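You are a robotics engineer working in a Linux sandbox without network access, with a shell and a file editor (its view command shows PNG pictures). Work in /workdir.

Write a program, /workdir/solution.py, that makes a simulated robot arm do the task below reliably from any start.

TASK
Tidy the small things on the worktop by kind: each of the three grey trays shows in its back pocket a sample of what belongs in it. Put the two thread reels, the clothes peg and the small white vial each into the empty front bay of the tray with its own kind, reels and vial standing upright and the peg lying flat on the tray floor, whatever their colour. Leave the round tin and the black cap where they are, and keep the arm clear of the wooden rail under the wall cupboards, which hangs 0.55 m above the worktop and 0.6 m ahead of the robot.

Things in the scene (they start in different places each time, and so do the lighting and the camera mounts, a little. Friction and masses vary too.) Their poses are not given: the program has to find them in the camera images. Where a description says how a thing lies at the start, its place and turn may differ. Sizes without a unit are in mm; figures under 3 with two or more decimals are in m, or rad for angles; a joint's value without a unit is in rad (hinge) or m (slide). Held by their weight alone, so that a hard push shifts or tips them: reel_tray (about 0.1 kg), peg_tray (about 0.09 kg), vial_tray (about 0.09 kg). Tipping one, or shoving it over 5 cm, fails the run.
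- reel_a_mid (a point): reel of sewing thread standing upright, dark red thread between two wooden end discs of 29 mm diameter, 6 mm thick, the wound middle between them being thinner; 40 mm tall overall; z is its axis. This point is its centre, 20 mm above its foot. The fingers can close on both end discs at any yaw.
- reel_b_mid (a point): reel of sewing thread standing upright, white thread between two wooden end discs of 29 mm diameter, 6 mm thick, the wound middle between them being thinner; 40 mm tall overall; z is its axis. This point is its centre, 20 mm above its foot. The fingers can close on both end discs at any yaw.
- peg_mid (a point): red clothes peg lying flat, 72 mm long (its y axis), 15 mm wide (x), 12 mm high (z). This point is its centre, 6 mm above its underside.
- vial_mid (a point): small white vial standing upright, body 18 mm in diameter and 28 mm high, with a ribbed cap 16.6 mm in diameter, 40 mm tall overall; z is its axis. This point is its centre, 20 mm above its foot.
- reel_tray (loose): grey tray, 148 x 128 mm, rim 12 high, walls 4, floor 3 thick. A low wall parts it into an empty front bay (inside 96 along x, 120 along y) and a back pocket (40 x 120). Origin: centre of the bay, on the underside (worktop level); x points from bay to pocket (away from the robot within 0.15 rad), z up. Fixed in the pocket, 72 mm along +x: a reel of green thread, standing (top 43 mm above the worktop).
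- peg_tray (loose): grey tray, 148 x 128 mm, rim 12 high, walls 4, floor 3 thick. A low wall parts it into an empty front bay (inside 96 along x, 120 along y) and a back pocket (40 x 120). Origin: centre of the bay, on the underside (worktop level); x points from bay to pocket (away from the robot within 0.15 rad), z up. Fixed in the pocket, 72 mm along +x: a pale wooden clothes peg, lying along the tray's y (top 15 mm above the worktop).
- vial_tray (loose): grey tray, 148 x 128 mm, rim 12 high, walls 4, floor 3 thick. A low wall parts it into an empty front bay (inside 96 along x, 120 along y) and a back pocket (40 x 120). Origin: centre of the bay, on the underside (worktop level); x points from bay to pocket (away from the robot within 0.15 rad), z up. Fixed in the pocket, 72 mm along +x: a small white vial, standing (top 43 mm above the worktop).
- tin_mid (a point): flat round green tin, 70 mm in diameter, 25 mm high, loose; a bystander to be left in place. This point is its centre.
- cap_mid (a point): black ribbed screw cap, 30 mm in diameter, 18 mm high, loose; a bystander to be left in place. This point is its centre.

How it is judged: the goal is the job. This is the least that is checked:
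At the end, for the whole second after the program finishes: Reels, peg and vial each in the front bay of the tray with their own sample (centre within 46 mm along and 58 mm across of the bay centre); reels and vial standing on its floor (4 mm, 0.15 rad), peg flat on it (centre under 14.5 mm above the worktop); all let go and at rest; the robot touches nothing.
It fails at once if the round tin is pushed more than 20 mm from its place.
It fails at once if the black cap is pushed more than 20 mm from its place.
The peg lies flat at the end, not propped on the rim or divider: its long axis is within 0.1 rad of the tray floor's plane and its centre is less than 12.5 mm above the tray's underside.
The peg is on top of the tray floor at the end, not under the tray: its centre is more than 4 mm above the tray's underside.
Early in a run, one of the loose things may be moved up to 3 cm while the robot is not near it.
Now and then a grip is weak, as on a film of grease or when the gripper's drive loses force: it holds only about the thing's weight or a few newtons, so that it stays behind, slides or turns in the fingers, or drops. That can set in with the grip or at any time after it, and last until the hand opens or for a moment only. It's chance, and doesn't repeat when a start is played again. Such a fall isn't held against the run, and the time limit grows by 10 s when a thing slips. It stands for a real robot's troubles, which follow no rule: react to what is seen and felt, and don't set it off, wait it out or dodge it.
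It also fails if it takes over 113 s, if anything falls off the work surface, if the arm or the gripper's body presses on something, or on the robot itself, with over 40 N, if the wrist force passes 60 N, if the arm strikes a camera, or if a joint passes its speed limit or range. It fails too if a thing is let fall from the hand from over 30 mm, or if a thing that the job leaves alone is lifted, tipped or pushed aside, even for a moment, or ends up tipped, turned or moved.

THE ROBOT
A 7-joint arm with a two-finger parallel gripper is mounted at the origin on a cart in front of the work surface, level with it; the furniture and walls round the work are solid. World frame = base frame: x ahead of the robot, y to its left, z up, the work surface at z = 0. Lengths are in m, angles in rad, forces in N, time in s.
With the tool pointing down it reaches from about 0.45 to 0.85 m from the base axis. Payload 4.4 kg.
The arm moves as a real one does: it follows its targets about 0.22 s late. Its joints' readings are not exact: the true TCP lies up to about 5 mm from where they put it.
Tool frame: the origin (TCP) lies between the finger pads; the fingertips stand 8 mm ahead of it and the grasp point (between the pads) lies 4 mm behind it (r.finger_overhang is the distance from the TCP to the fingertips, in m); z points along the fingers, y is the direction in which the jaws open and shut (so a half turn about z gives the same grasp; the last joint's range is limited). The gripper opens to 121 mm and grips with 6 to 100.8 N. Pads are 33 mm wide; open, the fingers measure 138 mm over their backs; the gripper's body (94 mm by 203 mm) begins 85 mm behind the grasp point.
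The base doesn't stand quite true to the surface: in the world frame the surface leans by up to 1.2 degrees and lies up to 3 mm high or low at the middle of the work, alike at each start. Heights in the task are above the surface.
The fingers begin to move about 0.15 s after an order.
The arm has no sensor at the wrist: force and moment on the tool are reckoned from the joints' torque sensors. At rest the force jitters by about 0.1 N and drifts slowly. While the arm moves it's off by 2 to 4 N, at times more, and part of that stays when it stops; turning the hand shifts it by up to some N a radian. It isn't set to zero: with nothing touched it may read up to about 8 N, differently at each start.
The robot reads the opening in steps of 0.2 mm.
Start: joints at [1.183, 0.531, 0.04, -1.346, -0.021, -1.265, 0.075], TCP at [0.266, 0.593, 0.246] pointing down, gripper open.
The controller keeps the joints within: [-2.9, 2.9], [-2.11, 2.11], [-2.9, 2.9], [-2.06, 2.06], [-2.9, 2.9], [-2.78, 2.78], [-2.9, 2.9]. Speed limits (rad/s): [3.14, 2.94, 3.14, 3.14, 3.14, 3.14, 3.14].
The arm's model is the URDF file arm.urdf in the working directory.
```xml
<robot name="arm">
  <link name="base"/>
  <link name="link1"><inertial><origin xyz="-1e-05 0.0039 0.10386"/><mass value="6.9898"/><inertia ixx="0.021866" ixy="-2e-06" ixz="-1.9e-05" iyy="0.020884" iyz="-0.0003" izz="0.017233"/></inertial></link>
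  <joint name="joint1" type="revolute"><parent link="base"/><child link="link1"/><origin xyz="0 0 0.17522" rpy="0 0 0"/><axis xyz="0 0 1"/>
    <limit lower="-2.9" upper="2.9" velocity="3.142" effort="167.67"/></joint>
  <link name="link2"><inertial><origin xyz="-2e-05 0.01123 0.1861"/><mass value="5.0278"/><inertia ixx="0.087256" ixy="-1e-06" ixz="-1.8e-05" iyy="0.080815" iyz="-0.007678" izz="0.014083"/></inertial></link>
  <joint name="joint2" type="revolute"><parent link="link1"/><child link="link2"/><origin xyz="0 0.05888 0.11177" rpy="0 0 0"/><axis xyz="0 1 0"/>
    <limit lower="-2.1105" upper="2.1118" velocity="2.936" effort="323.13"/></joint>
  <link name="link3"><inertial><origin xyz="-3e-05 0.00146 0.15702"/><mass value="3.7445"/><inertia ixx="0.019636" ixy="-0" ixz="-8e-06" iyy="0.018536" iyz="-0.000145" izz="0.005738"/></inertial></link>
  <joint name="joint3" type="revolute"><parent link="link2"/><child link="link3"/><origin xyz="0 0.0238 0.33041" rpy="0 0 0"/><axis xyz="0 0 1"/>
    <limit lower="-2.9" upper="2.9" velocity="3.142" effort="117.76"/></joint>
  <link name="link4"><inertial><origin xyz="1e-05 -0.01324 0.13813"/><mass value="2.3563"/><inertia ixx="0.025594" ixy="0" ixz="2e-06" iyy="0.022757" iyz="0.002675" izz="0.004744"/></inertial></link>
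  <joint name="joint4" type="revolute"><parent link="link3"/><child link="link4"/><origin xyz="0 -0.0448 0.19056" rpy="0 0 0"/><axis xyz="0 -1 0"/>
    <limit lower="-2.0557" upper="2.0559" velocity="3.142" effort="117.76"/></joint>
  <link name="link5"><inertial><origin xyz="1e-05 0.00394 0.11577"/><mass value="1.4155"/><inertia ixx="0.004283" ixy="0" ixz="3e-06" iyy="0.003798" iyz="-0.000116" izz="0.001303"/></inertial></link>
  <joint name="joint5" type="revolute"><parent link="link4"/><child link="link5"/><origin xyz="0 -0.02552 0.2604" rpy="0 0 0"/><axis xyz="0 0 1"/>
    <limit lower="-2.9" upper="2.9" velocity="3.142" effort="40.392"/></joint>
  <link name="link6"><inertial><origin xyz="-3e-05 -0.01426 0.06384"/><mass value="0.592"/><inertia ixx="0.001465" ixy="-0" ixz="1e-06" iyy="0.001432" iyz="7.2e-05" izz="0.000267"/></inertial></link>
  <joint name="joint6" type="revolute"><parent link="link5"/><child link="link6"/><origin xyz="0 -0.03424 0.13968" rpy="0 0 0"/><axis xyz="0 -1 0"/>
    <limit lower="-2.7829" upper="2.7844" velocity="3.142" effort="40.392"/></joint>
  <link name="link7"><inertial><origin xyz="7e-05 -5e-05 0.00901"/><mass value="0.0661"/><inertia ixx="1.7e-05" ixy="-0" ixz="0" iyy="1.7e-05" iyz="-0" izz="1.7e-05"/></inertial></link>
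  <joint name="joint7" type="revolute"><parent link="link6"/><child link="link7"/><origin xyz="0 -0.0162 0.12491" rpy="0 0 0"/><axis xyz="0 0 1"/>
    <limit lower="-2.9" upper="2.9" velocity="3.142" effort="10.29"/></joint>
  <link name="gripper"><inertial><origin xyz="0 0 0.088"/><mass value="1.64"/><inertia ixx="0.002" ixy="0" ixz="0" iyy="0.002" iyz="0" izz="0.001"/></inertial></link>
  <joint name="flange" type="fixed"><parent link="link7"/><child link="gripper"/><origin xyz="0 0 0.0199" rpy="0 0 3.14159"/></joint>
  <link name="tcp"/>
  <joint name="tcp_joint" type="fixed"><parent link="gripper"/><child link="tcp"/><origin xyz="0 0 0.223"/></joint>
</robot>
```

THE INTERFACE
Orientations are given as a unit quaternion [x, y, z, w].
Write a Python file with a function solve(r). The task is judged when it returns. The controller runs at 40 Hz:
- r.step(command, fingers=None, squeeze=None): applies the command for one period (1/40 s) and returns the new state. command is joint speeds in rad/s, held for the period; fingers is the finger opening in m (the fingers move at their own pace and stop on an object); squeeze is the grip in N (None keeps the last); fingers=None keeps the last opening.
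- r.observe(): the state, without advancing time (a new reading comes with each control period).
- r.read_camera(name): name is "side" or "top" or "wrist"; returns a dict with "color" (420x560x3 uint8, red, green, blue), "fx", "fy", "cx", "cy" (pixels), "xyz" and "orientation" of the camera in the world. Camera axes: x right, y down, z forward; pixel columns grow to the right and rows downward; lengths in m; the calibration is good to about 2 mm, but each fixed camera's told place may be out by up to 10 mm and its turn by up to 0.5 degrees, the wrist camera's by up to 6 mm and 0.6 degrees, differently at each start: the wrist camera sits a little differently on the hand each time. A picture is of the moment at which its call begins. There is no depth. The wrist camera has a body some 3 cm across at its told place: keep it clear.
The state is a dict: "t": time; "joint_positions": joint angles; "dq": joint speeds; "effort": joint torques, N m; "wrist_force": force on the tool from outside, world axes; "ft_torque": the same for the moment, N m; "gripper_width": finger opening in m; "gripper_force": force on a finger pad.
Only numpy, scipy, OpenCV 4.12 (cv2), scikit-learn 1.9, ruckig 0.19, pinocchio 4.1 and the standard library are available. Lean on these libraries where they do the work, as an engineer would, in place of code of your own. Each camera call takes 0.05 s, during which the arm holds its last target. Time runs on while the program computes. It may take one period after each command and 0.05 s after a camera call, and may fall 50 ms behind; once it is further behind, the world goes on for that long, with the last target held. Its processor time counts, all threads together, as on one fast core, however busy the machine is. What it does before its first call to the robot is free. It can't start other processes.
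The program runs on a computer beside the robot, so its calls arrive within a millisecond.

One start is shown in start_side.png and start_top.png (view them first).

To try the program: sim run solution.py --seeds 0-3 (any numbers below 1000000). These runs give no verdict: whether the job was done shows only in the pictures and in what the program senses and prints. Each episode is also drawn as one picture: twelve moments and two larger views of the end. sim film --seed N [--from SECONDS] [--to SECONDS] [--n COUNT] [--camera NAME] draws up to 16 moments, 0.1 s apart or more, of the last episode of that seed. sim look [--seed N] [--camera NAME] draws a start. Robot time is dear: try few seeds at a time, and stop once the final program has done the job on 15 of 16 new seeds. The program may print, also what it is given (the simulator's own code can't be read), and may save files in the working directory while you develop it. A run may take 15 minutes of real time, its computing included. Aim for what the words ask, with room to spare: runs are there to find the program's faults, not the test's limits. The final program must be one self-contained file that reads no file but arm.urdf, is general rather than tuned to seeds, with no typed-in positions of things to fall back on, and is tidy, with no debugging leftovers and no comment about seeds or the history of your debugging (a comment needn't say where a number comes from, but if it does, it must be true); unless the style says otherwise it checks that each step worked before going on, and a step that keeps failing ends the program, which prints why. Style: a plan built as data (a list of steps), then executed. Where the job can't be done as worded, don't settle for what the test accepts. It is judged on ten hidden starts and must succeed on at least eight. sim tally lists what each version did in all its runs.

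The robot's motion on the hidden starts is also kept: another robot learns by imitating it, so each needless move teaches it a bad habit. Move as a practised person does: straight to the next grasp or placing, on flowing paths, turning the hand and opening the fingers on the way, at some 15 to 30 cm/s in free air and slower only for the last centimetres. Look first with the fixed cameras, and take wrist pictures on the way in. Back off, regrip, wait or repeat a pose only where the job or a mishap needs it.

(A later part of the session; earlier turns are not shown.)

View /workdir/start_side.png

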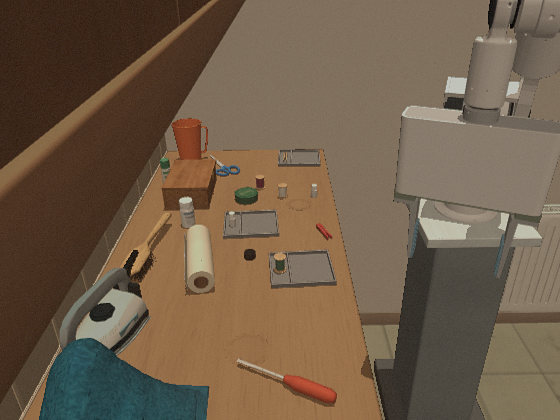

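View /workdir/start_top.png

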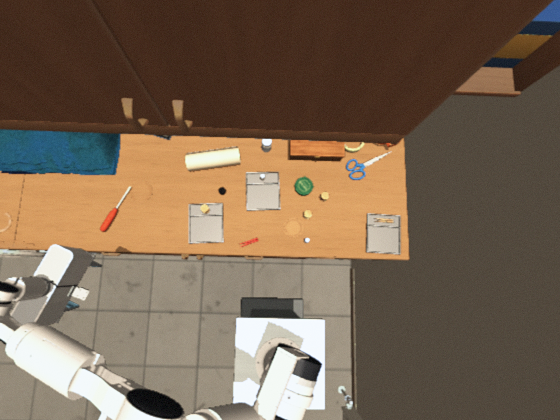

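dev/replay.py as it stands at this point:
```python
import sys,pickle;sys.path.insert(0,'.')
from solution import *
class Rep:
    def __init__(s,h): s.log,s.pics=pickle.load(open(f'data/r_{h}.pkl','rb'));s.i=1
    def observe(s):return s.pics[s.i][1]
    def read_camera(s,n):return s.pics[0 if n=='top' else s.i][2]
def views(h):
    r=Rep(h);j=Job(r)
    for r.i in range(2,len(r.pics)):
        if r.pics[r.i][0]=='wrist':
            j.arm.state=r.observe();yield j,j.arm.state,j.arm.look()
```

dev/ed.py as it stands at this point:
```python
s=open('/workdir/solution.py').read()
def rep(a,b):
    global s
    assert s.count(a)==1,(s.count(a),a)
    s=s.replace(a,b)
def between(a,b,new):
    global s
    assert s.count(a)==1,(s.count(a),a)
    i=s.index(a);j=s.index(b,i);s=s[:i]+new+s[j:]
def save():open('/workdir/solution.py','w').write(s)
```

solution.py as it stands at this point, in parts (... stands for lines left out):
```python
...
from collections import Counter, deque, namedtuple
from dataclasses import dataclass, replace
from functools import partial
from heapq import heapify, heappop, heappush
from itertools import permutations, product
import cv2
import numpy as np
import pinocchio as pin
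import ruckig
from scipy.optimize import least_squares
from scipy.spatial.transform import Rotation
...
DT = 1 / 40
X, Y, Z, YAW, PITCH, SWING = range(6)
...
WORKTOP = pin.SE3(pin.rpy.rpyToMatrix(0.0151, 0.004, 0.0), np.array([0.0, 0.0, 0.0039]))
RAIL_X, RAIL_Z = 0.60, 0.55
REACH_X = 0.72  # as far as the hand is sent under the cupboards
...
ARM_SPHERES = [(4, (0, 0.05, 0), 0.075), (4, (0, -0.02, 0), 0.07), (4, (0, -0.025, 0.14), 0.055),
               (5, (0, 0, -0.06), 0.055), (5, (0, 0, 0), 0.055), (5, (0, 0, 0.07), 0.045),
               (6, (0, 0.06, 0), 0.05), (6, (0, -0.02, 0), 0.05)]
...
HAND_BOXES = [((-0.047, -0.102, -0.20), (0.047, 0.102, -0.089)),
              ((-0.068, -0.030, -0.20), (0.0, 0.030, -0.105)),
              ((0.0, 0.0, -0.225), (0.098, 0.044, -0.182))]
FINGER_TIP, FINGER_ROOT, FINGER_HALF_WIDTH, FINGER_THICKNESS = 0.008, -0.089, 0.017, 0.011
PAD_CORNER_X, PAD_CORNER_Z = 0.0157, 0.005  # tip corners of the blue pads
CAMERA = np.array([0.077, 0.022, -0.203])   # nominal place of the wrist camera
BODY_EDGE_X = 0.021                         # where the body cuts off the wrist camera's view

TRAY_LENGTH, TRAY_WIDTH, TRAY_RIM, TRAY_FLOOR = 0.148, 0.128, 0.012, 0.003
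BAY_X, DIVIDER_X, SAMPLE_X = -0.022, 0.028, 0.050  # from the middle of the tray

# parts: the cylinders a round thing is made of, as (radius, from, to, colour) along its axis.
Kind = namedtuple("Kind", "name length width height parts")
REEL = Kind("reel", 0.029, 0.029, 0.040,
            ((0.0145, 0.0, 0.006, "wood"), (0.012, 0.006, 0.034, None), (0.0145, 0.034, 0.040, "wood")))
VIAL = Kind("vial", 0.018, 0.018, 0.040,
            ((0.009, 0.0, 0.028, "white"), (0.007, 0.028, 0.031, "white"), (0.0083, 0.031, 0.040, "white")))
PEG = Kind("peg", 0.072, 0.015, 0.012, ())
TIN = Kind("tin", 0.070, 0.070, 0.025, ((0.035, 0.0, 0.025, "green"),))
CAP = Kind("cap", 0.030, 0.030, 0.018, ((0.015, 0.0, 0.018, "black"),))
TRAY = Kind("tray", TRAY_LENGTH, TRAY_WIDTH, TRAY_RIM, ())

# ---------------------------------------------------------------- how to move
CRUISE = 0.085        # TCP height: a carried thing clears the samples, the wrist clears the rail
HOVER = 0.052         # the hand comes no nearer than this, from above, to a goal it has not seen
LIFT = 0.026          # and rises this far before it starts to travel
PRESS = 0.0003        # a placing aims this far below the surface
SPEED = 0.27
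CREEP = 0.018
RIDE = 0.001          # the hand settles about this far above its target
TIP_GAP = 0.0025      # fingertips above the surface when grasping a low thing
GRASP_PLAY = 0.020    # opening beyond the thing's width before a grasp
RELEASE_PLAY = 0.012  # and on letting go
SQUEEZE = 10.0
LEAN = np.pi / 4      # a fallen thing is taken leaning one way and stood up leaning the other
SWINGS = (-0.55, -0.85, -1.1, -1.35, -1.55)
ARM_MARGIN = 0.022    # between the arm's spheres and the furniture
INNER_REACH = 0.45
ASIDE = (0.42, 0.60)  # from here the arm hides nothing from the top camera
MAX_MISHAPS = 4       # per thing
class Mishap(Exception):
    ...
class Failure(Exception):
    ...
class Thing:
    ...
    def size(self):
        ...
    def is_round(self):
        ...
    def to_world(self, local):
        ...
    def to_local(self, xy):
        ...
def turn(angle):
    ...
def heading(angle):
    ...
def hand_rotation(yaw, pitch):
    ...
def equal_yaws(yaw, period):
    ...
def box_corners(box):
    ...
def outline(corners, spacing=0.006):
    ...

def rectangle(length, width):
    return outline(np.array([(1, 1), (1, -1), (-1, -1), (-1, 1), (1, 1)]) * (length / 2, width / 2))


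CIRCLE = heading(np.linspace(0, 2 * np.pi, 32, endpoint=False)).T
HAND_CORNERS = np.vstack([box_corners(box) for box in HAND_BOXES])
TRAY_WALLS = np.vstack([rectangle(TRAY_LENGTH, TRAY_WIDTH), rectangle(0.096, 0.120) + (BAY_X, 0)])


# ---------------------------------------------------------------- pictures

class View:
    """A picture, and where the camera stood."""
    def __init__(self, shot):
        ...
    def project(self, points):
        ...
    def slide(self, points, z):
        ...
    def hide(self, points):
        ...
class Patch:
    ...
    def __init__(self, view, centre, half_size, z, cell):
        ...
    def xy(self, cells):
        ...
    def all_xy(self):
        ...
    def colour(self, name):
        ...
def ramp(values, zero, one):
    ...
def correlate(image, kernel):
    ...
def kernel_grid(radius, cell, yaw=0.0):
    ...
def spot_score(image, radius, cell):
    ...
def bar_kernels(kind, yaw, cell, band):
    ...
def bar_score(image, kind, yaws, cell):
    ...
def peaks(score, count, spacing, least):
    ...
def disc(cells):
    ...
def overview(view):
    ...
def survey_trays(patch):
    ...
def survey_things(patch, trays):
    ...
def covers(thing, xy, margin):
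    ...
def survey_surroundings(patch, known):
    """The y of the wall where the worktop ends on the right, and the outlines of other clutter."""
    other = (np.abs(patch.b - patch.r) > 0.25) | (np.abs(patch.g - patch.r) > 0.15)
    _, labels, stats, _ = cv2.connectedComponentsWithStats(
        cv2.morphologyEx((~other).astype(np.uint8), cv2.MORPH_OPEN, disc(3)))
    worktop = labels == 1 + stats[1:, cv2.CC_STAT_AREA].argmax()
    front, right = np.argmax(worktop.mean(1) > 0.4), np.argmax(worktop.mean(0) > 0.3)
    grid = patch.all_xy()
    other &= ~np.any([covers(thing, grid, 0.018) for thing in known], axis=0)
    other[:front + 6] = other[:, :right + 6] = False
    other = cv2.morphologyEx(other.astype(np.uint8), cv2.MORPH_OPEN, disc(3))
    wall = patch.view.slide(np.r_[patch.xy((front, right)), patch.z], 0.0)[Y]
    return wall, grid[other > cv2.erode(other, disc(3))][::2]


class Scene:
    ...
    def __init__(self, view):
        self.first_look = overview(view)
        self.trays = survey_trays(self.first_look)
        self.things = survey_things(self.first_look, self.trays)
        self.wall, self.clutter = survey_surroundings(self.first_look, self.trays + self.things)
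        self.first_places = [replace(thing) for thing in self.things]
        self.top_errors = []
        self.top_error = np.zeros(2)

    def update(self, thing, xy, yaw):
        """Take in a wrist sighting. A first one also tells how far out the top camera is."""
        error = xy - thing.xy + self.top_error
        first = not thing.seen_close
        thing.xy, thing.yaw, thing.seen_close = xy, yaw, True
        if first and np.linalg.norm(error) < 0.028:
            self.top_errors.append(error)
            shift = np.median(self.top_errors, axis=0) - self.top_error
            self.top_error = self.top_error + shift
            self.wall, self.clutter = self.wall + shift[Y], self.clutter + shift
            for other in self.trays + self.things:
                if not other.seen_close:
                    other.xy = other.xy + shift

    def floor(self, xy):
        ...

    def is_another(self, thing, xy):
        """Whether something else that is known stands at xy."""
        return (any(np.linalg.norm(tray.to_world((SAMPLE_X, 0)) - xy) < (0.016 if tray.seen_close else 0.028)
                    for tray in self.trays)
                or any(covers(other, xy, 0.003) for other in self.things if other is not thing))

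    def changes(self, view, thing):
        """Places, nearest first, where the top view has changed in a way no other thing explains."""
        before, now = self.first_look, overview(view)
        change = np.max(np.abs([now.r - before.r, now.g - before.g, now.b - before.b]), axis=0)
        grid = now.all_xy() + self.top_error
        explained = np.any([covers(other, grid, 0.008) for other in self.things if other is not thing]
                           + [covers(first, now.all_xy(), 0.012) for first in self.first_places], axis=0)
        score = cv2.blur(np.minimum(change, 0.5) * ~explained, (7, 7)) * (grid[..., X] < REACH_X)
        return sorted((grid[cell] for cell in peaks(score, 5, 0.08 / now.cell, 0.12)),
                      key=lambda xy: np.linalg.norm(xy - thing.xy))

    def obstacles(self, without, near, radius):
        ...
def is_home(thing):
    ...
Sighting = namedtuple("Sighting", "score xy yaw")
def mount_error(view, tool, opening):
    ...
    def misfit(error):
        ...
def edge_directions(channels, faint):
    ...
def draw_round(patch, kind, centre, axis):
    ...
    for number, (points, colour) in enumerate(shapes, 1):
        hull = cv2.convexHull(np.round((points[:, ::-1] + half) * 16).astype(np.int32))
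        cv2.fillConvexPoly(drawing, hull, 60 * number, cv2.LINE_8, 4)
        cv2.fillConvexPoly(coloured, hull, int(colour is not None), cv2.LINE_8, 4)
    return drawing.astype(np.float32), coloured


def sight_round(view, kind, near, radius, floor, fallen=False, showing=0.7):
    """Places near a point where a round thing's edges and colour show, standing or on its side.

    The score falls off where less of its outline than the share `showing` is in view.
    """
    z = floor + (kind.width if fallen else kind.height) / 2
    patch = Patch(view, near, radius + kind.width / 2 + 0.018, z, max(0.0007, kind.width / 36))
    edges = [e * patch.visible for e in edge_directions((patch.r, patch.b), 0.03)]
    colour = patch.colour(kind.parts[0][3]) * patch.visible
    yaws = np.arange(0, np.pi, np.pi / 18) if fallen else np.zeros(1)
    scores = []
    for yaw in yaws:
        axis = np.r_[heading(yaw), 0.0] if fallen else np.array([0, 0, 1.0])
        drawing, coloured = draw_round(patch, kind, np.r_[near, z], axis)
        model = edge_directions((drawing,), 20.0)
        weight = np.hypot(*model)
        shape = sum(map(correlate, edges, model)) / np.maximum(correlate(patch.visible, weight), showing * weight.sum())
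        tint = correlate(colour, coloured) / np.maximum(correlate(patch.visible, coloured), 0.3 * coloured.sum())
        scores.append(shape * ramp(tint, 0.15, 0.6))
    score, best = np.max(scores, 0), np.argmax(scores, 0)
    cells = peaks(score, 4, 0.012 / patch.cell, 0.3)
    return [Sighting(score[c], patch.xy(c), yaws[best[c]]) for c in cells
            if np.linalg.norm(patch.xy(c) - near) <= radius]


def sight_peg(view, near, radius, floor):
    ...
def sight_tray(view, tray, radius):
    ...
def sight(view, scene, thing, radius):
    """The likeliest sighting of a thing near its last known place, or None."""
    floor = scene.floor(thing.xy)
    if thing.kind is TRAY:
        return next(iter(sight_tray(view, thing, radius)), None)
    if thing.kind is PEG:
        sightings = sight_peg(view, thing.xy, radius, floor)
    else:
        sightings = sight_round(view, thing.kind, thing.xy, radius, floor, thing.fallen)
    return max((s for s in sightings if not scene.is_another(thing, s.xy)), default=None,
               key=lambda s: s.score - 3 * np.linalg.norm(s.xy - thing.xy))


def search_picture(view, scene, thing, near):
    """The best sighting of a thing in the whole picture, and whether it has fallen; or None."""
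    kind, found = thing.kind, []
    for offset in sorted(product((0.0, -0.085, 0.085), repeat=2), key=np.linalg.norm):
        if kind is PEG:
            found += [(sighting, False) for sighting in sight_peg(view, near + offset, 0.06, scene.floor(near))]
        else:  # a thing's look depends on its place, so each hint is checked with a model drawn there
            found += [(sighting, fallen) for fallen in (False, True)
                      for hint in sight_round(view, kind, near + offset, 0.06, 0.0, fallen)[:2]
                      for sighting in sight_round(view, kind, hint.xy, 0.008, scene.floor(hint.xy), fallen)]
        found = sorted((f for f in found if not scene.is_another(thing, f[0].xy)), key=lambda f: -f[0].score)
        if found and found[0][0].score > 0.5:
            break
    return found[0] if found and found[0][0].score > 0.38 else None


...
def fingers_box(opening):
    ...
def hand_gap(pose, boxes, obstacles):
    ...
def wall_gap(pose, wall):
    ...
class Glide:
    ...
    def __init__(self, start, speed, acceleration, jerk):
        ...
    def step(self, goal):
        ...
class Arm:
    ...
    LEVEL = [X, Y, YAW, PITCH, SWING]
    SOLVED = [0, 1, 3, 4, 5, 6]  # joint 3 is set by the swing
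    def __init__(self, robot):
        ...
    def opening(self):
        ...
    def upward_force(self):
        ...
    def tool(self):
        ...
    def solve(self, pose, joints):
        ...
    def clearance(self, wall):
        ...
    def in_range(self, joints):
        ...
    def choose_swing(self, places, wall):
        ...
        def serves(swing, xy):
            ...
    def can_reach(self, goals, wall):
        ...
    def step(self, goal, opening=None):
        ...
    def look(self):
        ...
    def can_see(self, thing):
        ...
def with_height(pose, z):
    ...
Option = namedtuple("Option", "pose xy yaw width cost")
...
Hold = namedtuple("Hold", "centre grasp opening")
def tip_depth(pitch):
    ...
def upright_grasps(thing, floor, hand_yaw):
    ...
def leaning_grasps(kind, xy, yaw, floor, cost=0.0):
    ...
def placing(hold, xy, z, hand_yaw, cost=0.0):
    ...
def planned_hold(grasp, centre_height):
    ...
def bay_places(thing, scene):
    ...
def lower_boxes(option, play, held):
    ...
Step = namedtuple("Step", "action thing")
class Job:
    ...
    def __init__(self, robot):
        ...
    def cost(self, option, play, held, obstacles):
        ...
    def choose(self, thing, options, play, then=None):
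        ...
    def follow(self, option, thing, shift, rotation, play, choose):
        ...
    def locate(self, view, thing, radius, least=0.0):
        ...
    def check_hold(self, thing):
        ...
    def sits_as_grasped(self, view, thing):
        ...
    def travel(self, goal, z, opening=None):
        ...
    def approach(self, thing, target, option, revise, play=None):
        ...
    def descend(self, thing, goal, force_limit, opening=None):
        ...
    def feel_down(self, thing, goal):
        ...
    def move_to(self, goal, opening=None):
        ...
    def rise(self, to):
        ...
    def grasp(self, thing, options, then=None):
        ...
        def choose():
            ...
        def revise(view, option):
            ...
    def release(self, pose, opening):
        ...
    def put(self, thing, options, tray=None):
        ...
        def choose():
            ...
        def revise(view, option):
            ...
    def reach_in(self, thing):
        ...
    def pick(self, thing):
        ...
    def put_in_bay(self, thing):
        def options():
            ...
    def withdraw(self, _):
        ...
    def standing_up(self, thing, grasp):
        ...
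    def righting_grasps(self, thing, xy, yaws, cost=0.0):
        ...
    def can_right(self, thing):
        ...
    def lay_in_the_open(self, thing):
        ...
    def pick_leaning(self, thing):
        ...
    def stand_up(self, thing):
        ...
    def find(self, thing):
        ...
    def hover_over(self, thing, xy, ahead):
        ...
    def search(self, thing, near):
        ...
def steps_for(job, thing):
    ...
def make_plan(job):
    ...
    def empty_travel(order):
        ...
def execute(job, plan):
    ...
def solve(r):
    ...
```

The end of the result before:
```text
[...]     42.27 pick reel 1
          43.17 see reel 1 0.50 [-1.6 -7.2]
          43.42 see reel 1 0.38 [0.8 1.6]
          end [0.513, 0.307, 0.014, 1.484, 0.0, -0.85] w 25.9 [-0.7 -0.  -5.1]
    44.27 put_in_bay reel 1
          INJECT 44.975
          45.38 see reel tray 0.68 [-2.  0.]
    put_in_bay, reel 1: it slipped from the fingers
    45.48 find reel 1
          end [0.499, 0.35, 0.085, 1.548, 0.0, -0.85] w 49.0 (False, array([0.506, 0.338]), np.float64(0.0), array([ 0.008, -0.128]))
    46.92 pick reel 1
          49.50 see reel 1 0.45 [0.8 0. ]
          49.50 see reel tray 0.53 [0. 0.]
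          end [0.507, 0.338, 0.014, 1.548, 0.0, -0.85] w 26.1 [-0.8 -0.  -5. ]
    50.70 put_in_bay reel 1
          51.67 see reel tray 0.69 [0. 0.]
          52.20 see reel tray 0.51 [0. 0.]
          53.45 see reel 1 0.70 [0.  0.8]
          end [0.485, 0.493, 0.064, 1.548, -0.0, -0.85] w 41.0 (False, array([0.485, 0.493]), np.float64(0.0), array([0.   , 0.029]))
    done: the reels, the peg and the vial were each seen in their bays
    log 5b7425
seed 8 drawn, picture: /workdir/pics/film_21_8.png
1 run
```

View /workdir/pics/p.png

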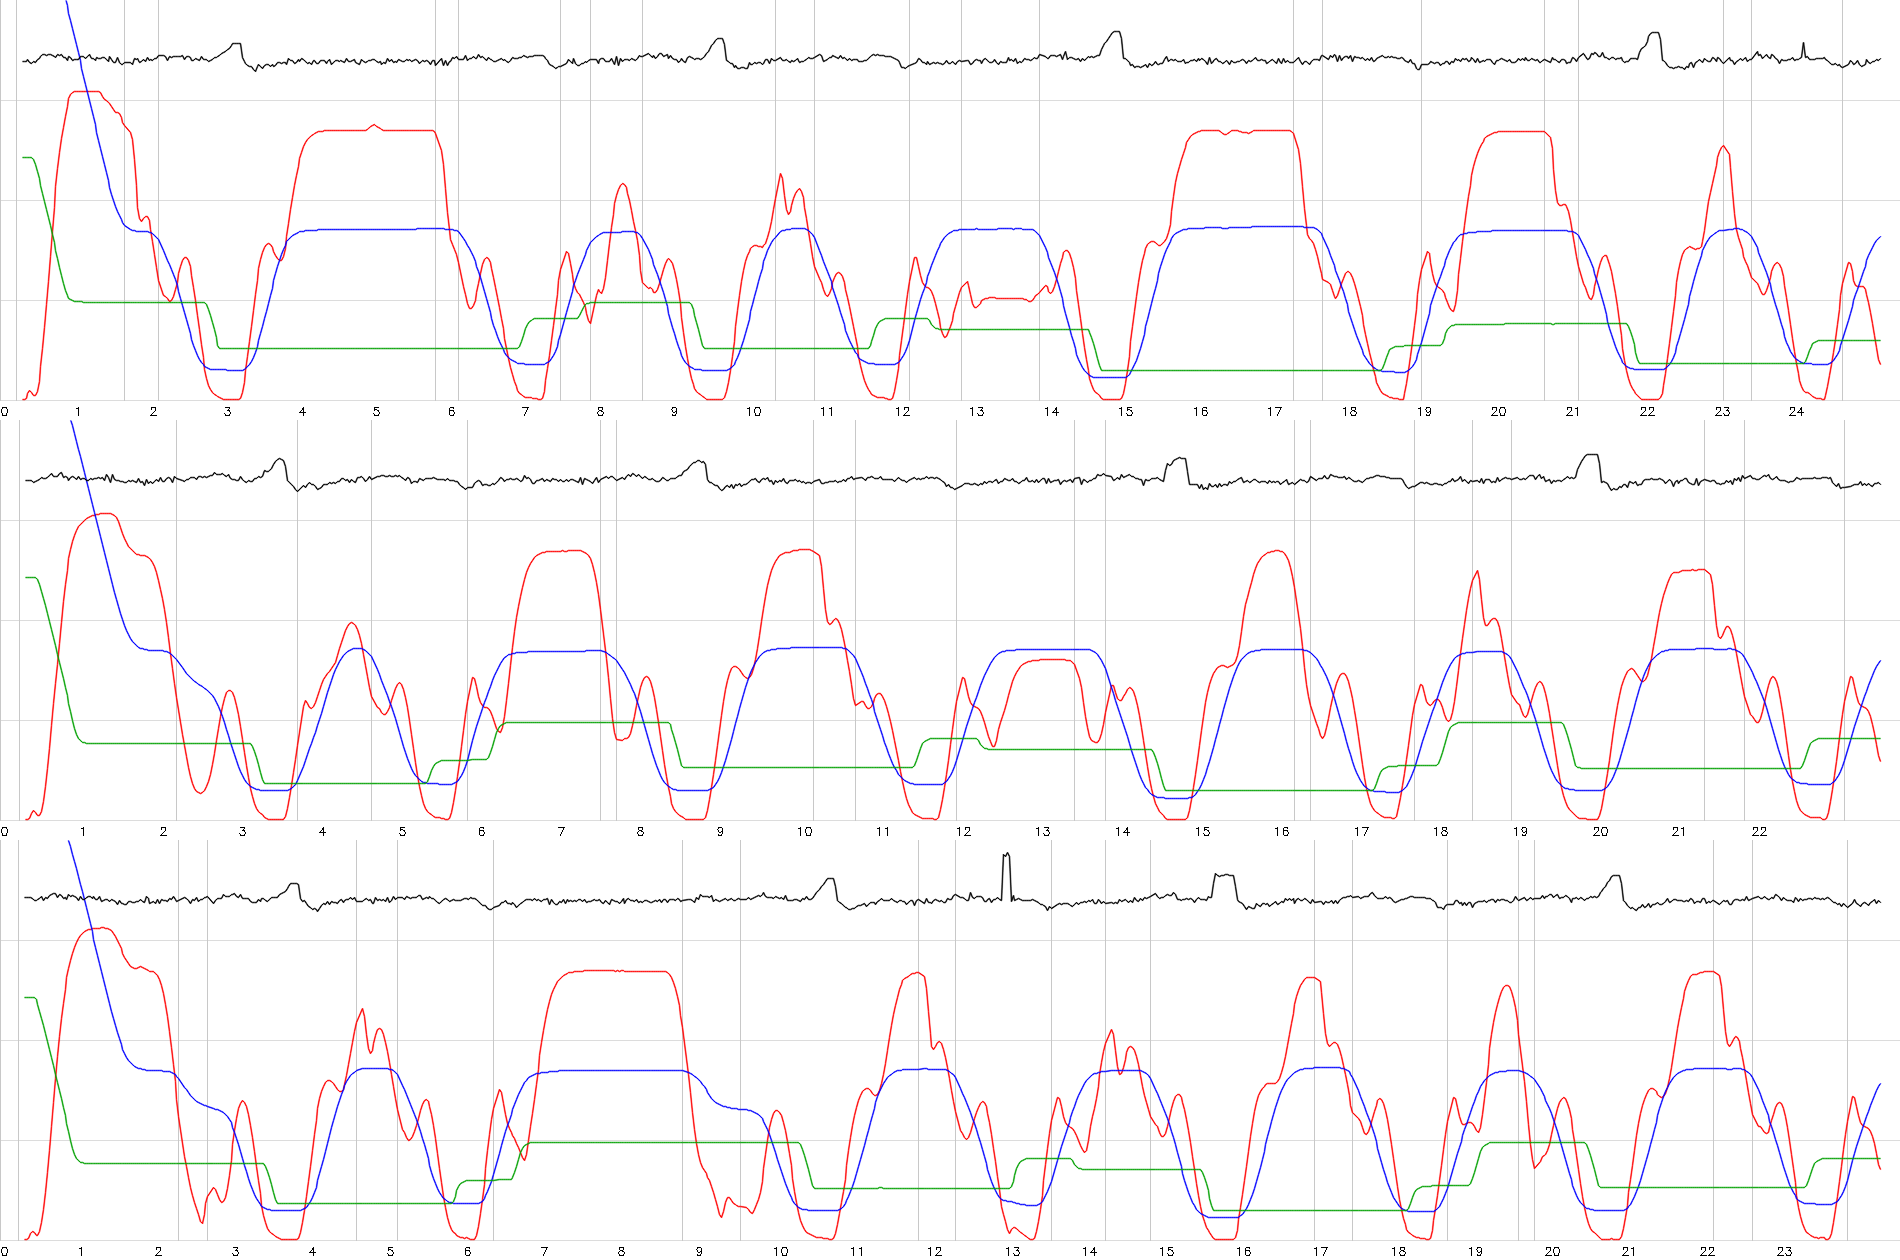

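```bash
cd /workdir; python3 - <<'E'
import sys;sys.path.insert(0,'dev')
from replay import *
I=[]
for j,s,v in views('5b7425'):
    if 14.6<s['t']<26:
        xy,yaw=(np.array([.548,-.019]),.17) if s['t']<21 else (np.array([.562,-.039]),1.22)
        u,w=np.meshgrid(np.arange(-.03,.03,.000125),np.arange(-.018,.018,.000125))
        P=np.dstack([xy+np.dstack([u,w])@turn(yaw).T,u*0+.009]);m=v.project(P).astype('f4')
        im=cv2.remap(v.rgb,m,None,cv2.INTER_CUBIC)[...,::-1];I.append(cv2.convertScaleAbs(im,alpha=240/im.max()))
    if 30<s['t']<33:I.append(cv2.resize(v.rgb[170:314,130:370,::-1],(480,288)))
I=I[:8]+[I[0]*0]*(8-len(I));cv2.imwrite('pics/w.png',np.vstack([np.hstack(I[:4]),np.hstack(I[4:])]))
import time
F={}
for h in '1a83d6 d9ce79 80dfb9 201e0f c39ed2 064e38 a4c6ea 316b54'.split():
    for n,(j,s,v) in enumerate(views(h)):
        if n>0:break
        sc=j.scene;T=j.arm.tool();c=T.act(np.array([.055,0,0.]))[:2]
        for t in sc.things+sc.trays:
            if np.linalg.norm(t.xy-c)<.2:j.locate(v,t,.04,.4)
        for k in(REEL,VIAL):
            for fallen in(0,1):
                for o in product((0,-.085,.085),repeat=2):
                    for x in sight_round(v,k,c+o,.06,0,fallen):
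                        on=[t for t in sc.things if covers(t,x.xy,.015)]
                        if not on and not sc.is_another(None,x.xy):F.setdefault((k.name,fallen,'empty'),[]).append(round(float(x.score),2))
                        elif on and (fallen or on[0].kind is not k):F.setdefault((k.name,fallen,on[0].kind.name,bool(sc.is_another(None,x.xy))),[]).append(round(float(x.score),2))
for k,v in F.items():print(k,sorted(v)[::-1][:8])
E
```

View /workdir/pics/w.png

```bash
cd /workdir; sim film --seed 8 --from 23 --to 34 --n 12; sim tally
```

```text
('vial', 1, 'empty') [0.53, 0.49, 0.49, 0.49, 0.49, 0.47, 0.46, 0.46]
('reel', 0, 'cap', True) [0.55, 0.49, 0.39]
('vial', 0, 'empty') [0.45, 0.43, 0.36, 0.33, 0.32, 0.31, 0.31, 0.3]
('reel', 0, 'empty') [0.32, 0.32, 0.31, 0.3]
('reel', 0, 'peg', False) [0.31]
('reel', 1, 'empty') [0.47, 0.41, 0.37, 0.37, 0.37, 0.34, 0.34, 0.33]
('reel', 1, 'reel', True) [0.3]
('reel', 0, 'vial', True) [0.31]
('reel', 1, 'vial', False) [0.37, 0.35]
('vial', 1, 'vial', False) [0.31]
```

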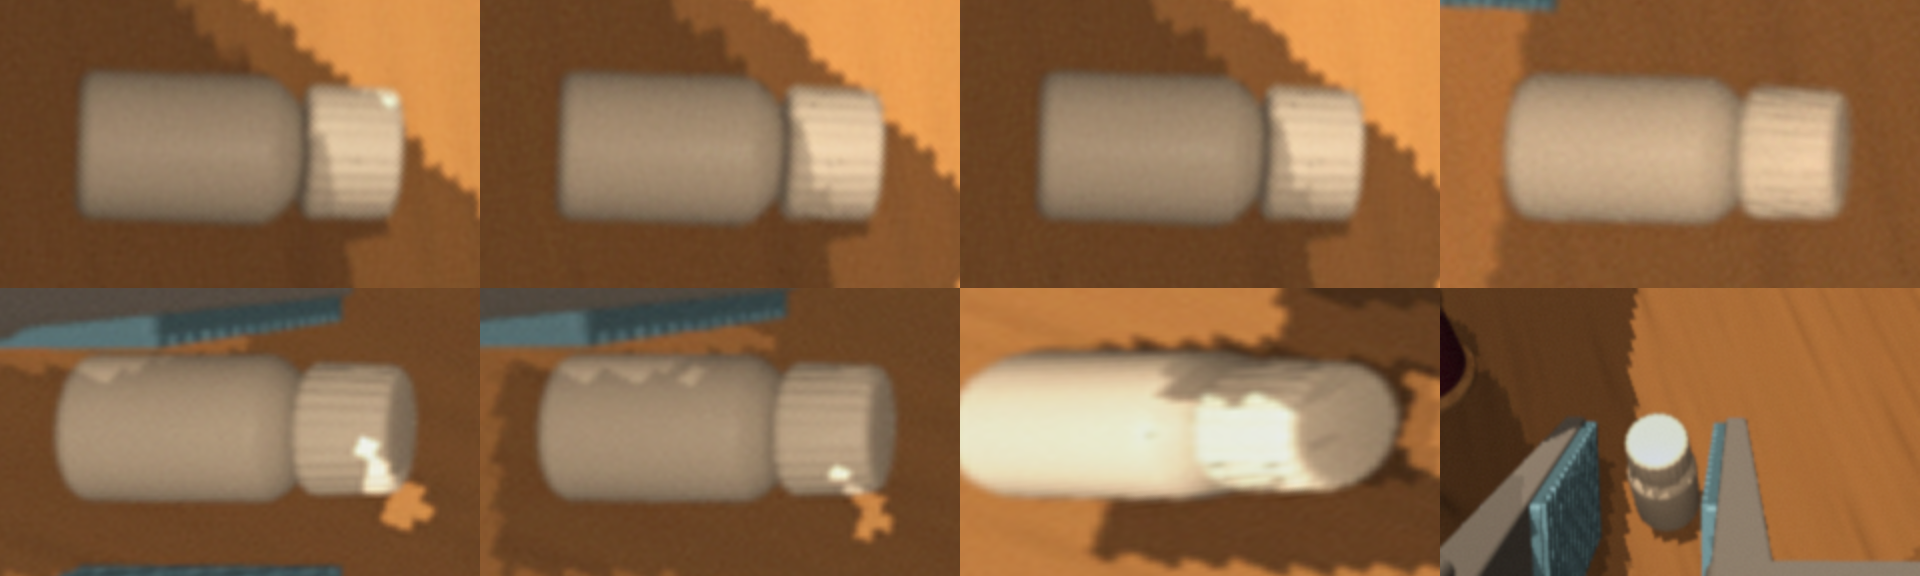

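```text
picture: /workdir/pics/part_0_8.png
version 1, cap.py: 4 runs, on seeds 0-3; peak wrist force 0 N, highest fall 0 mm, largest shift of a thing to be left alone 0 mm
version 2, explore.py: 2 runs, on seeds 23-24; peak wrist force 22 N, highest fall 0 mm, largest shift of a thing to be left alone 0 mm
version 3, trial.py: 2 runs, on seeds 0-1; peak wrist force 0 N, highest fall 0 mm, largest shift of a thing to be left alone 0 mm
version 4, trial.py: 2 runs, on seeds 0-1; peak wrist force 10 N, highest fall 0 mm, largest shift of a thing to be left alone 0 mm
version 5, trial.py: 4 runs, on seeds 2-5; peak wrist force 8 N, highest fall 0 mm, largest shift of a thing to be left alone 0 mm
version 6, trial.py: 6 runs, on seeds 6-11; peak wrist force 14 N, highest fall 0 mm, largest shift of a thing to be left alone 0 mm
version 7, trial.py: 1 runs, on seeds 8; peak wrist force 9 N, highest fall 47 mm, largest shift of a thing to be left alone 0 mm
The program as it stands hasn't run.
```

```bash
cd /workdir; python3 - <<'E'
import sys;sys.path.insert(0,'dev')
from ed import *
rep('''((0.009, 0.0, 0.028, "white"), (0.007, 0.028, 0.031, "white"), (0.0083, 0.031, 0.040, "white")))''','''((0.009, 0.0, 0.026, "white"), (0.006, 0.026, 0.028, "white"), (0.0083, 0.028, 0.040, "white")))''')
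rep('(0.012, 0.006, 0.034, None)','(0.0125, 0.006, 0.034, None)')
rep('''    yaws = np.arange(0, np.pi, np.pi / 18) if fallen else np.zeros(1)
    scores = []
    for yaw in yaws:''','''    scores = []
    for yaw in yaws:''')
rep('''def sight_round(view, kind, near, radius, floor, fallen=False, showing=0.7):
    """Places near a point where a round thing's edges and colour show, standing or on its side.

    The score falls off where less of its outline than the share `showing` is in view.
    """
''','''def sight_round(view, kind, near, radius, floor, lying=None, showing=0.7):
    """Places near a point where a round thing's edges and colour show.

    It stands upright, unless `lying` lists directions in which it may lie. The score falls
    off where less of its outline than the share `showing` is in view.
    """
    fallen = lying is not None
    yaws = lying if fallen else np.zeros(1)
''')
rep('''        scores.append(shape * ramp(tint, 0.15, 0.6))
''','''        score = shape * ramp(tint, 0.15, 0.6)
        if fallen:  # rims and shadows have straight edges too, but neither thread nor a vial's whiteness
            if kind is REEL:
                thread = (drawing > 0) & (coloured == 0)
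                score *= ramp(correlate(colour, thread / thread.sum()), 0.7, 0.4)
            else:
                around = cv2.dilate(coloured, disc(9)) - coloured
                contrast = correlate(patch.b, coloured / coloured.sum() - around / around.sum())
                score *= 0.6 + 0.4 * ramp(contrast, 0.1, 0.35)
        scores.append(score)
''')
rep('''        sightings = sight_round(view, thing.kind, thing.xy, radius, floor, thing.fallen)''','''        lying = thing.yaw + np.linspace(-0.3, 0.3, 7) if thing.fallen else None
        sightings = sight_round(view, thing.kind, thing.xy, min(radius, 0.03) if thing.fallen else radius, floor, lying)''')
between('''        else:  # a thing's look depends''','''        found = sorted(''','''        else:  # a thing's look depends on its place, so each hint is checked with a model drawn there
            for hint in sight_round(view, kind, near + offset, 0.06, 0.0)[:2]:
                found += [(s, False) for s in sight_round(view, kind, hint.xy, 0.008, scene.floor(hint.xy))]
            for hint in sight_round(view, kind, near + offset, 0.06, 0.0, np.arange(0, np.pi, np.pi / 18))[:2]:
                both_ways = hint.yaw + np.add.outer((0, np.pi), (-0.08, 0, 0.08)).ravel()
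                found += [(s, True) for s in sight_round(view, kind, hint.xy, 0.008, scene.floor(hint.xy), both_ways)]
''')
rep("found[0][0].score > 0.5:","found[0][0].score > 0.45:")
save()
E
python3 - <<'E'
import sys;sys.path.insert(0,'dev')
from replay import *
for j,s,v in views('5b7425'):
    if 14.6<s['t']<26:
        xy,yaw=(np.array([.548,-.019]),.17) if s['t']<21 else (np.array([.562,-.039]),1.22)
        print([round(float(sight_round(v,VIAL,xy,.008,0,yaw+k+np.array([-.08,0,.08]))[0].score),2) for k in(0,np.pi)])
F={}
for h in '1a83d6 d9ce79 80dfb9 201e0f c39ed2 064e38 a4c6ea 316b54'.split():
    for n,(j,s,v) in enumerate(views(h)):
        if n>0:break
        sc=j.scene;T=j.arm.tool();c=T.act(np.array([.055,0,0.]))[:2]
        for t in sc.things+sc.trays:
            if np.linalg.norm(t.xy-c)<.2:j.locate(v,t,.04,.4)
        for k in(REEL,VIAL):
            for fallen in(0,1):
                for o in product((0,-.085,.085),repeat=2):
                    for x in sight_round(v,k,c+o,.06,0,np.arange(0,np.pi,np.pi/18) if fallen else None):
                        on=[t for t in sc.things if covers(t,x.xy,.015)]
                        if not on and not sc.is_another(None,x.xy):F.setdefault((k.name,fallen),[]).append((round(float(x.score),2),h,x.xy.round(3).tolist(),sc.floor(x.xy)))
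for k,v in F.items():print(k,sorted(v)[::-1][:5])
E
```

View /workdir/pics/part_0_8.png

```text
[0.71, 0.51]
[0.71, 0.51]
[0.71, 0.51]
[0.63, 0.55]
[0.58, 0.49]
[0.6, 0.52]
[0.6, 0.63]
('vial', 1) [(0.52, '064e38', [0.364, -0.124], 0.0), (0.48, '201e0f', [0.362, 0.283], 0.0), (0.46, '201e0f', [0.363, 0.297], 0.0), (0.44, '201e0f', [0.363, 0.343], 0.0), (0.42, '201e0f', [0.361, 0.283], 0.0)]
('vial', 0) [(0.45, 'd9ce79', [0.521, 0.333], 0.003), (0.41, 'd9ce79', [0.523, 0.243], 0.003), (0.36, '201e0f', [0.304, 0.254], 0.0), (0.33, '201e0f', [0.368, 0.371], 0.0), (0.31, '201e0f', [0.367, 0.27], 0.0)]
('reel', 0) [(0.31, '80dfb9', [0.463, 0.277], 0.0), (0.31, '80dfb9', [0.42, 0.314], 0.0), (0.3, '201e0f', [0.394, 0.324], 0.0)]
('reel', 1) [(0.37, '316b54', [0.525, 0.233], 0.0), (0.32, '80dfb9', [0.453, 0.275], 0.0), (0.31, '80dfb9', [0.451, 0.296], 0.0), (0.3, 'c39ed2', [0.468, -0.042], 0.0), (0.3, '80dfb9', [0.447, 0.285], 0.0)]
```

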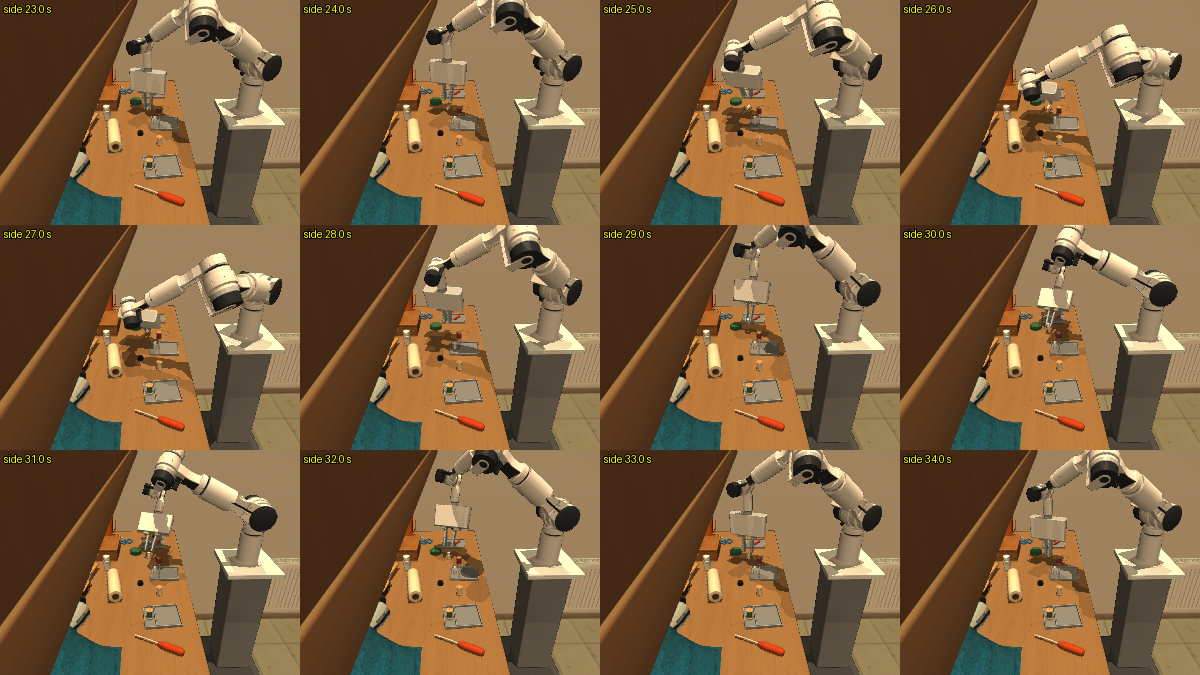

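```bash
cd /workdir; python3 - <<'E'
import sys;sys.path.insert(0,'dev')
from ed import *
rep('"""The y of the wall where the worktop ends on the right, and the outlines of other clutter."""','''"""The x of the worktop's front edge, the y of the wall at its right end, and outlines of clutter."""''')
rep('''    wall = patch.view.slide(np.r_[patch.xy((front, right)), patch.z], 0.0)[Y]
    return wall, grid''','''    corner = patch.view.slide(np.r_[patch.xy((front, right)), patch.z], 0.0)
    return corner[X], corner[Y], grid''')
rep("self.wall, self.clutter = survey_surroundings","self.front, self.wall, self.clutter = survey_surroundings")
rep("self.wall, self.clutter = self.wall + shift[Y], self.clutter + shift","self.front, self.wall, self.clutter = self.front + shift[X], self.wall + shift[Y], self.clutter + shift")
rep('''    def changes(self''','''    def could_rest(self, thing, xy):
        """Whether a lost thing can have come to rest with its centre at xy."""
        on_rim = thing.kind is not PEG and any(
            np.linalg.norm(tray.to_world(TRAY_WALLS) - xy, axis=1).min() < 0.007 for tray in self.trays)
        return xy[X] > self.front and xy[Y] > self.wall and not on_rim and not self.is_another(thing, xy)

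    def changes(self''')
rep("if not scene.is_another(thing, f[0].xy)), key","if scene.could_rest(thing, f[0].xy)), key")
rep("rectangle(0.096, 0.120) + (BAY_X, 0)])","rectangle(0.096, 0.120) + (BAY_X, 0),\n                        rectangle(0.040, 0.120) + (SAMPLE_X, 0)])")
rep("BAY_X, DIVIDER_X, SAMPLE_X = -0.022, 0.028, 0.050","BAY_X, SAMPLE_X = -0.022, 0.050")
rep("score = cv2.blur(np.minimum(change, 0.5) * ~explained, (7, 7)) * (grid[..., X] < REACH_X)","score = spot_score(np.minimum(change, 0.5) * ~explained, 0.018, now.cell)\n        score *= (grid[..., X] > self.front) & (grid[..., X] < REACH_X)")
rep("0.08 / now.cell, 0.12)","0.08 / now.cell, 0.08)")
rep("found[0][0].score > 0.45:","found[0][0].score > (0.42 if kind is REEL else 0.52):")
save()
E
(cat solution.py dev/harness.py dev/inject.py; echo "_WHO={'vial':.9,'reel 2':.9,'reel 1':.8}
_os=Job.search;_n=[0]
def _search(self,t,near):
    _n[0]+=1
    r=False if _n[0]==1 else _os(self,t,near)
    print('      search',near.round(3),r);return r
Job.search=_search") > trial.py; sim run trial.py --seeds 11-13 > out.txt; grep -v "see .* \[" out.txt
```

```text
seed 11: ran (98.02 s, 8.44 s of it while the program computed)
  peaks (forces smoothed over 0.04 s; joint_speed as a share of its limit): {'wrist_N': 11.68, 'joint_speed': 0.57}
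  printed:
    0.23 reach_in vial
          end [0.411, 0.232, 0.085, 1.149, 0.0, -0.859] w 38.1 (False, array([ 0.401, -0.148]), 0.0, array([-0.16 , -0.211]))
    2.00 pick vial
          end [0.411, -0.148, 0.014, 1.149, 0.0, -1.1] w 18.1 [-0.4 -0.  -5.2]
    4.62 put_in_bay vial
          INJECT 5.525
    put_in_bay, vial: it slipped from the fingers
    6.00 find vial
          search [ 0.505 -0.027] False
          search [ 0.533 -0.051] True
          end [0.51, -0.101, 0.085, 1.149, 0.0, -1.1] w 38.1 (True, array([ 0.527, -0.048]), np.float64(0.27), array([-0.044, -0.111]))
    12.53 pick vial
          end [0.527, -0.048, 0.01, 0.269, 0.0, -1.1] w 18.1 [-0.9  0.   1.8]
    14.73 lay_in_the_open vial
          end [0.492, 0.278, 0.053, -0.785, -0.0, -1.1] w 29.9 (True, array([0.492, 0.278]), np.float64(-0.79), array([-0.088,  0.213]))
    18.03 pick_leaning vial
          end [0.492, 0.281, 0.019, -0.785, -0.785, -1.1] w 17.9 [6.6 0.  7.6]
    20.68 stand_up vial
          end [0.484, 0.289, 0.063, -0.785, 0.785, -1.1] w 29.9 (False, array([0.489, 0.287]), np.float64(-0.79), array([-0.092,  0.221]))
    25.03 pick vial
          end [0.489, 0.287, 0.014, -0.785, 0.0, -1.1] w 18.1 [ 0.3  0.  -5. ]
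    27.71 put_in_bay vial
          end [0.572, 0.062, 0.06, -0.785, -0.0, -1.1] w 29.9 (False, array([0.572, 0.062]), np.float64(-0.79), array([ 0.001, -0.   ]))
    30.76 pick reel 2
          end [0.502, -0.138, 0.014, -0.785, 0.0, -1.1] w 25.8 [-0.6  0.  -5.1]
    33.06 put_in_bay reel 2
          INJECT 33.9833
    put_in_bay, reel 2: it slipped from the fingers
    34.48 find reel 2
          search [0.513 0.019] True
          end [0.487, 0.068, 0.085, -1.079, 0.0, -1.1] w 49.0 (True, array([ 0.545, -0.038]), np.float64(0.6), array([ 0.085, -0.437]))
    36.78 pick reel 2
          end [0.536, -0.045, 0.01, -2.538, 0.0, -1.1] w 26.7 [-10.2   0.   -3.6]
    39.38 lay_in_the_open reel 2
          end [0.487, -0.082, 0.053, -1.988, -0.0, -1.1] w 41.0 (True, array([ 0.493, -0.071]), np.float64(1.15), array([ 0.039, -0.478]))
    41.88 pick_leaning reel 2
          end [0.495, -0.066, 0.019, -1.988, 0.785, -1.1] w 26.6 [2.3 0.  7.8]
    44.56 stand_up reel 2
          end [0.49, -0.075, 0.069, -1.988, -0.785, -1.1] w 41.0 (False, array([ 0.494, -0.067]), np.float64(1.15), array([ 0.039, -0.474]))
    48.91 pick reel 2
          end [0.49, -0.07, 0.014, -1.988, 0.0, -1.1] w 25.8 [ 0.6  0.  -5.4]
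    51.66 put_in_bay reel 2
          end [0.535, 0.437, 0.064, -1.726, -0.0, -1.1] w 41.0 (False, array([0.536, 0.437]), np.float64(1.42), array([0.001, 0.029]))
    55.73 pick peg
          end [0.552, 0.2, 0.01, -0.532, 0.0, -1.1] w 14.9 [-0.8  0.   5.2]
    58.16 put_in_bay peg
          end [0.493, -0.342, 0.056, -0.008, -0.0, -1.1] w 27.0 (False, array([ 0.492, -0.342]), np.float64(3.13), array([-0.   ,  0.023]))
    62.33 pick reel 1
          end [0.466, -0.224, 0.014, -0.008, 0.0, -1.1] w 26.1 [-0.8 -0.  -5.2]
    64.31 put_in_bay reel 1
          INJECT 65.1333
    put_in_bay, reel 1: it slipped from the fingers
    65.63 find reel 1
          search [ 0.481 -0.092] True
          end [0.43, -0.114, 0.085, 0.395, 0.0, -1.1] w 49.0 (True, array([ 0.463, -0.192]), np.float64(1.48), array([ 0.029, -0.604]))
    68.03 pick reel 1
    pick, reel 1: the fingers did not close on it properly
    70.71 find reel 1
          search [ 0.465 -0.192] True
          end [0.459, -0.247, 0.085, 1.476, 0.0, -1.1] w 49.0 (True, array([ 0.471, -0.27 ]), np.float64(1.48), array([ 0.049, -0.68 ]))
    73.15 pick reel 1
    pick, reel 1: the fingers did not close on it properly
    75.55 find reel 1
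          search [ 0.493 -0.273] False
          search [ 0.435 -0.227] False
          search [ 0.477 -0.161] True
          end [0.472, -0.216, 0.085, 1.476, 0.0, -1.1] w 49.0 (True, array([ 0.484, -0.239]), np.float64(1.48), array([ 0.057, -0.647]))
    92.14 pick reel 1
    pick, reel 1: the fingers did not close on it properly
    94.07 find reel 1
          search [ 0.496 -0.251] True
          end [0.491, -0.306, 0.085, 1.476, 0.0, -1.1] w 49.0 (True, array([ 0.502, -0.328]), np.float64(1.48), array([ 0.089, -0.732]))
    96.53 pick reel 1
    pick, reel 1: there is no room or reach for a grasp
    stopped: the reel 1 keeps giving trouble: there is no room or reach for a grasp
    log 1c4879
seed 12: ran (36.1 s, 5.78 s of it while the program computed)
  peaks (forces smoothed over 0.04 s; joint_speed as a share of its limit): {'wrist_N': 4.51, 'joint_speed': 0.45}
  printed:
    0.23 reach_in reel 1
          end [0.265, 0.596, 0.235, 1.149, 0.0, 0.04] w 121.1 (False, array([0.513, 0.345]), 0.0, array([-0.118,  0.702]))
    0.23 pick reel 1
          end [0.508, 0.335, 0.014, 1.149, 0.0, -1.35] w 26.2 [-0.8 -0.  -5. ]
    3.35 put_in_bay reel 1
          INJECT 4.15
    put_in_bay, reel 1: it slipped from the fingers
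    4.65 find reel 1
          search [0.511 0.21 ] False
          search [0.547 0.245] True
          end [0.51, 0.203, 0.085, 0.848, 0.0, -1.35] w 49.0 (True, array([0.552, 0.246]), np.float64(2.52), array([-0.062,  0.619]))
    10.40 pick reel 1
    pick, reel 1: the fingers did not close on it properly
    13.38 find reel 1
          search [0.552 0.245] True
          end [0.507, 0.277, 0.085, -0.618, 0.0, -1.35] w 49.0 (True, array([0.485, 0.279]), np.float64(2.54), array([-0.133,  0.644]))
    16.27 pick_leaning reel 1
          17.93 see reel 1 None
          18.12 see reel 1 None
          18.32 see reel 1 None
    pick_leaning, reel 1: it is not where it was
    18.32 find reel 1
          search [0.485 0.279] True
          end [0.44, 0.311, 0.085, -0.604, 0.0, -1.35] w 49.0 (True, array([0.417, 0.312]), np.float64(2.62), array([-0.204,  0.668]))
    22.15 pick_leaning reel 1
          23.80 see reel 1 None
          24.00 see reel 1 None
          24.20 see reel 1 None
    pick_leaning, reel 1: it is not where it was
    24.20 find reel 1
          search [0.417 0.312] False
          search [ 0.685 -0.132] True
          end [0.637, -0.105, 0.085, -0.524, 0.0, -1.35] w 49.0 (False, array([ 0.685, -0.267]), np.float64(0.0), array([0.131, 0.125]))
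    34.18 pick reel 1
    pick, reel 1: there is no room or reach for a grasp
    stopped: the reel 1 keeps giving trouble: there is no room or reach for a grasp
    log aff629
seed 13: ran (39.23 s, 3.15 s of it while the program computed)
  peaks (forces smoothed over 0.04 s; joint_speed as a share of its limit): {'wrist_N': 6.41, 'joint_speed': 0.75}
  printed:
    0.24 reach_in peg
          end [0.265, 0.596, 0.235, 1.149, 0.0, 0.04] w 121.1 (False, array([0.421, 0.309]), np.float64(2.09), array([-0.158,  0.102]))
    0.24 pick peg
          end [0.411, 0.3, 0.01, 2.169, 0.0, -1.35] w 14.9 [-0.  -0.   4.7]
    3.69 put_in_bay peg
          end [0.548, 0.177, 0.056, 2.169, -0.0, -1.35] w 27.0 (False, array([0.548, 0.177]), np.float64(2.17), array([-0.,  0.]))
    6.49 pick reel 2
          end [0.538, 0.023, 0.014, 1.907, 0.0, -1.35] w 26.2 [-0.  -0.  -5.1]
    8.59 put_in_bay reel 2
          INJECT 9.4917
    put_in_bay, reel 2: it slipped from the fingers
    9.99 find reel 2
          search [ 0.498 -0.124] False
          search [ 0.548 -0.084] True
          end [0.548, -0.139, 0.085, 1.573, 0.0, -1.1] w 49.0 (True, array([ 0.544, -0.084]), np.float64(0.0), array([0.077, 0.243]))
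    18.15 pick reel 2
    pick, reel 2: the fingers did not close on it properly
    21.25 find reel 2
          search [ 0.544 -0.085] True
          end [0.489, -0.085, 0.085, 0.0, 0.0, -1.1] w 49.0 (True, array([ 0.47 , -0.063]), np.float64(1.47), array([0.002, 0.257]))
    24.20 pick_leaning reel 2
          25.95 see reel 2 None
          26.15 see reel 2 None
          26.35 see reel 2 None
    pick_leaning, reel 2: it is not where it was
    26.35 find reel 2
          search [ 0.47  -0.063] True
          end [0.475, -0.008, 0.085, -1.671, 0.0, -1.35] w 49.0 (True, array([0.501, 0.009]), np.float64(1.48), array([0.027, 0.332]))
    29.85 pick_leaning reel 2
          31.50 see reel 2 None
          31.70 see reel 2 None
          31.90 see reel 2 None
    pick_leaning, reel 2: it is not where it was
    31.90 find reel 2
          search [0.502 0.007] True
          end [0.507, 0.062, 0.085, -1.665, 0.0, -1.35] w 49.0 (True, array([0.534, 0.08 ]), np.float64(1.48), array([0.054, 0.404]))
    35.34 pick_leaning reel 2
          37.37 see reel 2 None
          37.59 see reel 2 None
          37.82 see reel 2 None
    pick_leaning, reel 2: it is not where it was
    stopped: the reel 2 keeps giving trouble: it is not where it was
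    log d6c959
seed 11 drawn, picture: /workdir/pics/film_24_11.png
seed 12 drawn, picture: /workdir/pics/film_24_12.png
seed 13 drawn, picture: /workdir/pics/film_24_13.png
3 run
```

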